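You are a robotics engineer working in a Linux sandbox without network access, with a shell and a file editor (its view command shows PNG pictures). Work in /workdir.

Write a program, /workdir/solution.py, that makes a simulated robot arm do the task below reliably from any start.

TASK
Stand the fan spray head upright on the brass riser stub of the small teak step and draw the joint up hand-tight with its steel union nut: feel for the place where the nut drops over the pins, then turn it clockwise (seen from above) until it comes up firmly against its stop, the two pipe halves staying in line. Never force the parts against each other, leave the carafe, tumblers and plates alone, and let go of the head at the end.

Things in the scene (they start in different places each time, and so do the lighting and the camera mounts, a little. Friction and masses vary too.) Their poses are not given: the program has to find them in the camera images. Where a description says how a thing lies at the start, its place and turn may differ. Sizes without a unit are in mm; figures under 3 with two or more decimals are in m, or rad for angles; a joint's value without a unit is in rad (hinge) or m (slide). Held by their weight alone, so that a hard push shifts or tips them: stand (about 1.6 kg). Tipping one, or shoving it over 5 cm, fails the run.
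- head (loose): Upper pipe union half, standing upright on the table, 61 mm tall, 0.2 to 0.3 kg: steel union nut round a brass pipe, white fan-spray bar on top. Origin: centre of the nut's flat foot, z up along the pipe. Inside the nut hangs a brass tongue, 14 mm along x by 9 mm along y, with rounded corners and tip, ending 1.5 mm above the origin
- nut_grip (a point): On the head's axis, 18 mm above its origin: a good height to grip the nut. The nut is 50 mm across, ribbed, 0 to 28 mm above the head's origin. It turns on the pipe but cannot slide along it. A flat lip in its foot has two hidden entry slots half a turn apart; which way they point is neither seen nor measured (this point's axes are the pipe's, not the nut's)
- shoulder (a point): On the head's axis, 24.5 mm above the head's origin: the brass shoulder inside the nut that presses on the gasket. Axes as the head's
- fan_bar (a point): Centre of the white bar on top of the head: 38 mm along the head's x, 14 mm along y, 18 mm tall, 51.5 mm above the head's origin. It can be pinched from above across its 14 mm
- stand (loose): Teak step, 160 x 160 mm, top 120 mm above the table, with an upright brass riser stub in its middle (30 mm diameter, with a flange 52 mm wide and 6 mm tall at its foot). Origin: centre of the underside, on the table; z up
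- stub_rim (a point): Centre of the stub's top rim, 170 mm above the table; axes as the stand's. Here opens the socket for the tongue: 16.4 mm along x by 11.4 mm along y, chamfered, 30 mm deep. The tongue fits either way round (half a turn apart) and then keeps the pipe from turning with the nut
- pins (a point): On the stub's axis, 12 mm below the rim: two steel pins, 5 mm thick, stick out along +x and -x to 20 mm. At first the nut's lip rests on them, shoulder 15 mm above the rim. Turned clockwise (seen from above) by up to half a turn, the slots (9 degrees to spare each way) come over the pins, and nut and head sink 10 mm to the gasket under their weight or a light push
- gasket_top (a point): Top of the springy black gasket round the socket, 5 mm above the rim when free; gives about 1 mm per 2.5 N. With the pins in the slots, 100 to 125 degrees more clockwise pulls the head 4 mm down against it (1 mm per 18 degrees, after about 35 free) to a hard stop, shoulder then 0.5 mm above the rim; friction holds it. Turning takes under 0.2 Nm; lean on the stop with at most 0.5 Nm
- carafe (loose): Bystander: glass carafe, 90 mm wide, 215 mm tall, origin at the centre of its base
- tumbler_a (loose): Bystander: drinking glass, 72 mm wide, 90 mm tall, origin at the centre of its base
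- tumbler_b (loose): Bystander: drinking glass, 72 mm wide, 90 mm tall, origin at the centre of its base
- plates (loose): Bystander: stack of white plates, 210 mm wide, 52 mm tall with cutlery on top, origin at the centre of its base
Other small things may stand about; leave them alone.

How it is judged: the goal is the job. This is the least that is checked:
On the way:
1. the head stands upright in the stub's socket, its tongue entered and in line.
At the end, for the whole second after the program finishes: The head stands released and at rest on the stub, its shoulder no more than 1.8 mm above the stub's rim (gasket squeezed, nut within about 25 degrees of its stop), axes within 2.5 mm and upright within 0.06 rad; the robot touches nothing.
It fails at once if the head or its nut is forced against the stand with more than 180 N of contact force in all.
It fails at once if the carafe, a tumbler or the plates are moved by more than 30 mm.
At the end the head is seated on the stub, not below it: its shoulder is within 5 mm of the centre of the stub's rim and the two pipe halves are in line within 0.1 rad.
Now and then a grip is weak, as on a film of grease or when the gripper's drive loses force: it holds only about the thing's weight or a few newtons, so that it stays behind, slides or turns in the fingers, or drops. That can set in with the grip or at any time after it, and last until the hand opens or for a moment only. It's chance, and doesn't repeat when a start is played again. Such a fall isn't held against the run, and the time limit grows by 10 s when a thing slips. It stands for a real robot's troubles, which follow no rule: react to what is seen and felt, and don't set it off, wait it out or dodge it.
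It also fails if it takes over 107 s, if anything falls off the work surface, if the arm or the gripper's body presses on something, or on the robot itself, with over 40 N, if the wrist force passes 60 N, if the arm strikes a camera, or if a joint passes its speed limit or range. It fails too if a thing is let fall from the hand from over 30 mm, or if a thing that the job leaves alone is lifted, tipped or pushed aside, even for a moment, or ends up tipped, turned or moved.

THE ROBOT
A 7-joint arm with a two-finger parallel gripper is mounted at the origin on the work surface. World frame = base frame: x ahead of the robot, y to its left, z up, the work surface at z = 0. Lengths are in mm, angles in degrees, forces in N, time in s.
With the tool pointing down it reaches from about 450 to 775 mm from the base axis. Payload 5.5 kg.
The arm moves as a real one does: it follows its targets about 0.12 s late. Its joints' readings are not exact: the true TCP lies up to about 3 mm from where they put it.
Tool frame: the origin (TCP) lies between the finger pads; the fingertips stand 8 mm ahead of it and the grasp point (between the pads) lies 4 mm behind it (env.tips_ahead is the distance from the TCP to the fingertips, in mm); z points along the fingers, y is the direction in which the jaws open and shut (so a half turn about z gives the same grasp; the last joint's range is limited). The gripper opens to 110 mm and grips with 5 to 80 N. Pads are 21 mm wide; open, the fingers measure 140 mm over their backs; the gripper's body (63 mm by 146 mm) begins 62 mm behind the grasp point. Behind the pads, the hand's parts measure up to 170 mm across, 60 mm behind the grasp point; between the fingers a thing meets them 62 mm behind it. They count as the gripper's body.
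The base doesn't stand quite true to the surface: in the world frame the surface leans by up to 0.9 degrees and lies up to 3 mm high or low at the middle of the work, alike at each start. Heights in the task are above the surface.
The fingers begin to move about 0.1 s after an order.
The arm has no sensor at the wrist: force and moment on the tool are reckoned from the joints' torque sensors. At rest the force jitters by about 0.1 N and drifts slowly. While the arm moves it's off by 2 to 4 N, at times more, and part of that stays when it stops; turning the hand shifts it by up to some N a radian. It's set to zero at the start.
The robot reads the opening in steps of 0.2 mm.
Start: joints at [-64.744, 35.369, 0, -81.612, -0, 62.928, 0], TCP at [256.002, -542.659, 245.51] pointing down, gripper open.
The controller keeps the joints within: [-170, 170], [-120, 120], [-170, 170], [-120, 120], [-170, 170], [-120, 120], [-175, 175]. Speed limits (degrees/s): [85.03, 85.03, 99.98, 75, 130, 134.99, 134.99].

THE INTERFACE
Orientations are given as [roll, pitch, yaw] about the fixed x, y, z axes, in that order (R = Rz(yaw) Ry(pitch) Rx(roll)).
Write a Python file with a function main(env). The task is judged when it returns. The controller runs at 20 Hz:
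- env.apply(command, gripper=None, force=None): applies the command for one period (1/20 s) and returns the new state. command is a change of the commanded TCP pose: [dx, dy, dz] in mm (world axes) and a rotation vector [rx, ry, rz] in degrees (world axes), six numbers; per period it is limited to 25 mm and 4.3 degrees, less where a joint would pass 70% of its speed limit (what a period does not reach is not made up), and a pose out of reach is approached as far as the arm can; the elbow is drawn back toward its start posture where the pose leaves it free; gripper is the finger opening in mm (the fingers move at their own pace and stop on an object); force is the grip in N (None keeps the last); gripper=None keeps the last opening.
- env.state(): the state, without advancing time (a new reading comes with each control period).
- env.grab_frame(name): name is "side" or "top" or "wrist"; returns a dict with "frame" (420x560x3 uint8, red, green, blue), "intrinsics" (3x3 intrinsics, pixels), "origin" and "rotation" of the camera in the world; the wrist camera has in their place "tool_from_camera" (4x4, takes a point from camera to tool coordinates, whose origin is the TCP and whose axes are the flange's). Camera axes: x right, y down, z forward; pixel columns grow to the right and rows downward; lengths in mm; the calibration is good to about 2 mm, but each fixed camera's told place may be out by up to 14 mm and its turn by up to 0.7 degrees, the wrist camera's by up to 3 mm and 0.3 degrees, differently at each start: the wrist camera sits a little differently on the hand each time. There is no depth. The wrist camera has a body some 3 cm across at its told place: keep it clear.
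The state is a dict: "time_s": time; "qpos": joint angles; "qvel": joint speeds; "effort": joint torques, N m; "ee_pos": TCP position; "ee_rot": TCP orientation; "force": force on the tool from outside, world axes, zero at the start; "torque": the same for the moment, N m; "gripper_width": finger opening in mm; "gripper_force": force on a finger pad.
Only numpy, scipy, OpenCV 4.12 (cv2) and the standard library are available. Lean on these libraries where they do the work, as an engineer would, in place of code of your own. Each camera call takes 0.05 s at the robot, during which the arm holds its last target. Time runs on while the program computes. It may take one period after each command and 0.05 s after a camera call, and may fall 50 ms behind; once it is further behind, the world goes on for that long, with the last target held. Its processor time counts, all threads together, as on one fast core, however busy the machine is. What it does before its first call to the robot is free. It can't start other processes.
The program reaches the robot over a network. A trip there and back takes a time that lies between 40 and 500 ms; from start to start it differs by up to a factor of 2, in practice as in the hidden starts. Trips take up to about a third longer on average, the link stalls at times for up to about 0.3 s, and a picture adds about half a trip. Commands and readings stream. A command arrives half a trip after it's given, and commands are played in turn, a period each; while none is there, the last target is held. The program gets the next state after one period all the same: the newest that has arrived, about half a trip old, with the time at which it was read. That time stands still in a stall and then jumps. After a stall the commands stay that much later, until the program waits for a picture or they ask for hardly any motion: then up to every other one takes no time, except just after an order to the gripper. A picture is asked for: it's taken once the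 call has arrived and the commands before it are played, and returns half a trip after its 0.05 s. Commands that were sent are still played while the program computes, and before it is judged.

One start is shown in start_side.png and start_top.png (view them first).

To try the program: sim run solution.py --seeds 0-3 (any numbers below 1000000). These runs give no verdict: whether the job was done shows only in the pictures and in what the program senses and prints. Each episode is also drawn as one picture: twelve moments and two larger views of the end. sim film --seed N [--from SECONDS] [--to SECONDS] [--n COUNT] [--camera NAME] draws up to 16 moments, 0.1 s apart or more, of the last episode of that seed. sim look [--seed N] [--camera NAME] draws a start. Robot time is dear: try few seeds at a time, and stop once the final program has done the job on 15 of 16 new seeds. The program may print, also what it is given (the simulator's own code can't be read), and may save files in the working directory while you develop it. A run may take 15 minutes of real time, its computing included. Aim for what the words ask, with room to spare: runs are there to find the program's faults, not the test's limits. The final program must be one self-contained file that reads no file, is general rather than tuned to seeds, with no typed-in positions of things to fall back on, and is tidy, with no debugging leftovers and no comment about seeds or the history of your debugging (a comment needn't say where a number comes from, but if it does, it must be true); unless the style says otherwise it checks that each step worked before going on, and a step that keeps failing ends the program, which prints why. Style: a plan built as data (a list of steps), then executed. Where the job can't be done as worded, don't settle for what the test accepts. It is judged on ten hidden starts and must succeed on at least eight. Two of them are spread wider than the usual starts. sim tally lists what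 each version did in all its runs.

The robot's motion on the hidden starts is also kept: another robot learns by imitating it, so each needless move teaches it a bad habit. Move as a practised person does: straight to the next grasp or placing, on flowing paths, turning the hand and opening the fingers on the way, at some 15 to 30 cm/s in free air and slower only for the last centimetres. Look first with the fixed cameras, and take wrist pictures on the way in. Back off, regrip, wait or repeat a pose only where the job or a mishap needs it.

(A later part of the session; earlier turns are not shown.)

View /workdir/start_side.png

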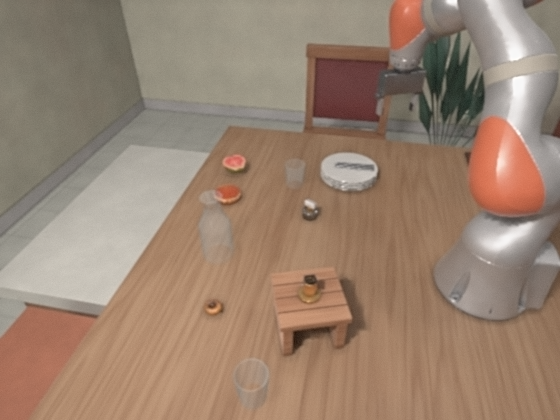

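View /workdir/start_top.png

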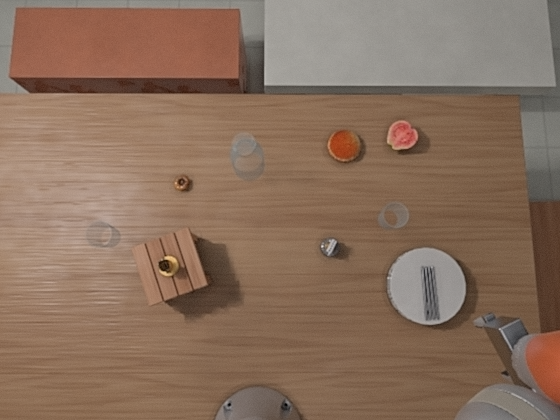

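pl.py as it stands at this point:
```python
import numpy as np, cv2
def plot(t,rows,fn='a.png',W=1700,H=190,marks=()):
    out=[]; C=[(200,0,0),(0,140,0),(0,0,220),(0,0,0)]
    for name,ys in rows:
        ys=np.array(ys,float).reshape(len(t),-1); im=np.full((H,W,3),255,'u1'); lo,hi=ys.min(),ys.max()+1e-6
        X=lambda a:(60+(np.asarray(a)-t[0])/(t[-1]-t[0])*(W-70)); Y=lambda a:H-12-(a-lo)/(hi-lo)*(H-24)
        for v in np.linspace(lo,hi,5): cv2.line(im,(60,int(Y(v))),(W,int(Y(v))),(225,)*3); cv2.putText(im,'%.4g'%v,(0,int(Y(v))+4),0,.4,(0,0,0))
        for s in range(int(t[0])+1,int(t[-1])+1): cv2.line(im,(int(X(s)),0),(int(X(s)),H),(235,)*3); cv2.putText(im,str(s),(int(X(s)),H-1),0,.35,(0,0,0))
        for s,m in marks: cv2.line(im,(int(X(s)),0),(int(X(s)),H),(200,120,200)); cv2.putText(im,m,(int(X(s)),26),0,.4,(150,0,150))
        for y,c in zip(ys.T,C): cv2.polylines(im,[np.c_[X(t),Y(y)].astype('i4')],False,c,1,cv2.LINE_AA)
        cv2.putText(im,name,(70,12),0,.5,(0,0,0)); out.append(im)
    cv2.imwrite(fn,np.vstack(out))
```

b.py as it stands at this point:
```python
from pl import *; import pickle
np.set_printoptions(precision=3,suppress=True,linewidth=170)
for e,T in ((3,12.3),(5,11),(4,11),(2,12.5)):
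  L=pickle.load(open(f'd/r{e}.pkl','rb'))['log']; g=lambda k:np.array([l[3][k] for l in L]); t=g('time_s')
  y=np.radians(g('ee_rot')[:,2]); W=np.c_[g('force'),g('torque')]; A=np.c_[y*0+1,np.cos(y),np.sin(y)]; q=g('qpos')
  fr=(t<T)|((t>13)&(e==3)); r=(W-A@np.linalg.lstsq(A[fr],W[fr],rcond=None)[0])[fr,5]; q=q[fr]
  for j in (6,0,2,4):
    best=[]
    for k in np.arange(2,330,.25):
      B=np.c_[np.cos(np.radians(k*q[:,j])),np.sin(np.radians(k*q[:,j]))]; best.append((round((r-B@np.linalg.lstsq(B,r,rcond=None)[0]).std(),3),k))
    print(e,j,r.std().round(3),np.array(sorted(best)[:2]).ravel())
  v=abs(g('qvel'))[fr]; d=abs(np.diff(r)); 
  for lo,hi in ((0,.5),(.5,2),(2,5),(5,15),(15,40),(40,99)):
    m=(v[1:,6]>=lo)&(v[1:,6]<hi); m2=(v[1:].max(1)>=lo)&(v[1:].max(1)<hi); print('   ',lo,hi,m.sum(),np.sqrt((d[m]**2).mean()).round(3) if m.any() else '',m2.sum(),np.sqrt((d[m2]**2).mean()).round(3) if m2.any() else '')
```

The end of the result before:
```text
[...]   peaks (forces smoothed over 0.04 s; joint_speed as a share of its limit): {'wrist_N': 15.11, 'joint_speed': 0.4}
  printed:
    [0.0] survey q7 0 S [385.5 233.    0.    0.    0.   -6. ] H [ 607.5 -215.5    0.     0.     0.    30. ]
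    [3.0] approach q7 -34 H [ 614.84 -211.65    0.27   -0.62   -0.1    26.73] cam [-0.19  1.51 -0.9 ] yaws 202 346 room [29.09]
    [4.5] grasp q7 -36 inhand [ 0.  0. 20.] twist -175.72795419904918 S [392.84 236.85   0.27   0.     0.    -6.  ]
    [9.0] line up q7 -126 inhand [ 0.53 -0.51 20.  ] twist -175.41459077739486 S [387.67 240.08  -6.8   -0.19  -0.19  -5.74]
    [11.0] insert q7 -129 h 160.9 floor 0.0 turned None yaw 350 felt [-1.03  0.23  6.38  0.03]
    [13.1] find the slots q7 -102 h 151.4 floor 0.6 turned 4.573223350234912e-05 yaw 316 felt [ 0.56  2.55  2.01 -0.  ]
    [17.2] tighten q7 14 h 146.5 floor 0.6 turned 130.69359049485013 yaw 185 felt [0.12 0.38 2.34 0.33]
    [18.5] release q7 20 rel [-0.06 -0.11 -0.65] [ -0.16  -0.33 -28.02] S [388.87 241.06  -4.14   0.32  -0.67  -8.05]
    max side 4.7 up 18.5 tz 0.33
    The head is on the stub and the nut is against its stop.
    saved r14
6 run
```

```bash
cd /workdir; cat > b.py <<'E'
import pickle,sys,numpy as np,cv2
from pl import plot
out=[]
for r in sys.argv[1:]:
    L=pickle.load(open(f'd/r{r}.pkl','rb'))['log']; i=[k for k,l in enumerate(L) if l[0]=='tighten'][0]; j=i
    while L[j][0]=='tighten': j+=1
    y0=L[i-1][2]; L=L[i:j+3]; my=np.array([y0-(l[2]+(l[3]['ee_rot'][2]-l[2]+180)%360-180) for l in L]); m=my>80
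    plot((np.maximum.accumulate(my[m])+np.arange(m.sum())*1e-3)/5,[(f'r{r} tz (x=deg/5)',np.c_[[l[4][3] for l in L],[(l[3]['gripper_width']-49.85)/2 for l in L]][m])],H=170); out.append(cv2.imread('a.png'))
cv2.imwrite('a.png',np.vstack(out))
E
python3 b.py 9 10 11 12 13 14; python3 -c "
import numpy as np
H=np.array([(469,-100,-1.24),(543,263,-5.27),(647,-99,-1.14),(536,-143,-.28),(509,236,-5.53),(615,-212,.27),(529,-216,.57),(392,171,-5.1),(533,104,-3.88),(605,63,-3.09),(629,-99,-.93),(571,-64,-1.7)])
S=np.array([(426,-118,-.7),(546,105,-4.2),(508,11,-2.4),(652,-202,.4),(388,240,-6.2),(511,47,-3.04),(542,117,-5.4+1.5),(474,-240,-.33+1.06)])
for P in H,S,np.r_[H,S]:
  A=np.c_[P[:,0]-540,P[:,1],P[:,0]*0+1];c=np.linalg.lstsq(A,P[:,2],rcond=None)[0];print(c,(A@c-P[:,2]).std())"
```

View /workdir/a.png

```text
[ 1.90373589e-03 -1.26739389e-02 -2.39360535e+00] 0.21618049465197325
[ 7.94679674e-04 -1.42249812e-02 -2.45775646e+00] 0.19211228669341493
[ 1.45462784e-03 -1.32795415e-02 -2.40907289e+00] 0.23609281066411894
```

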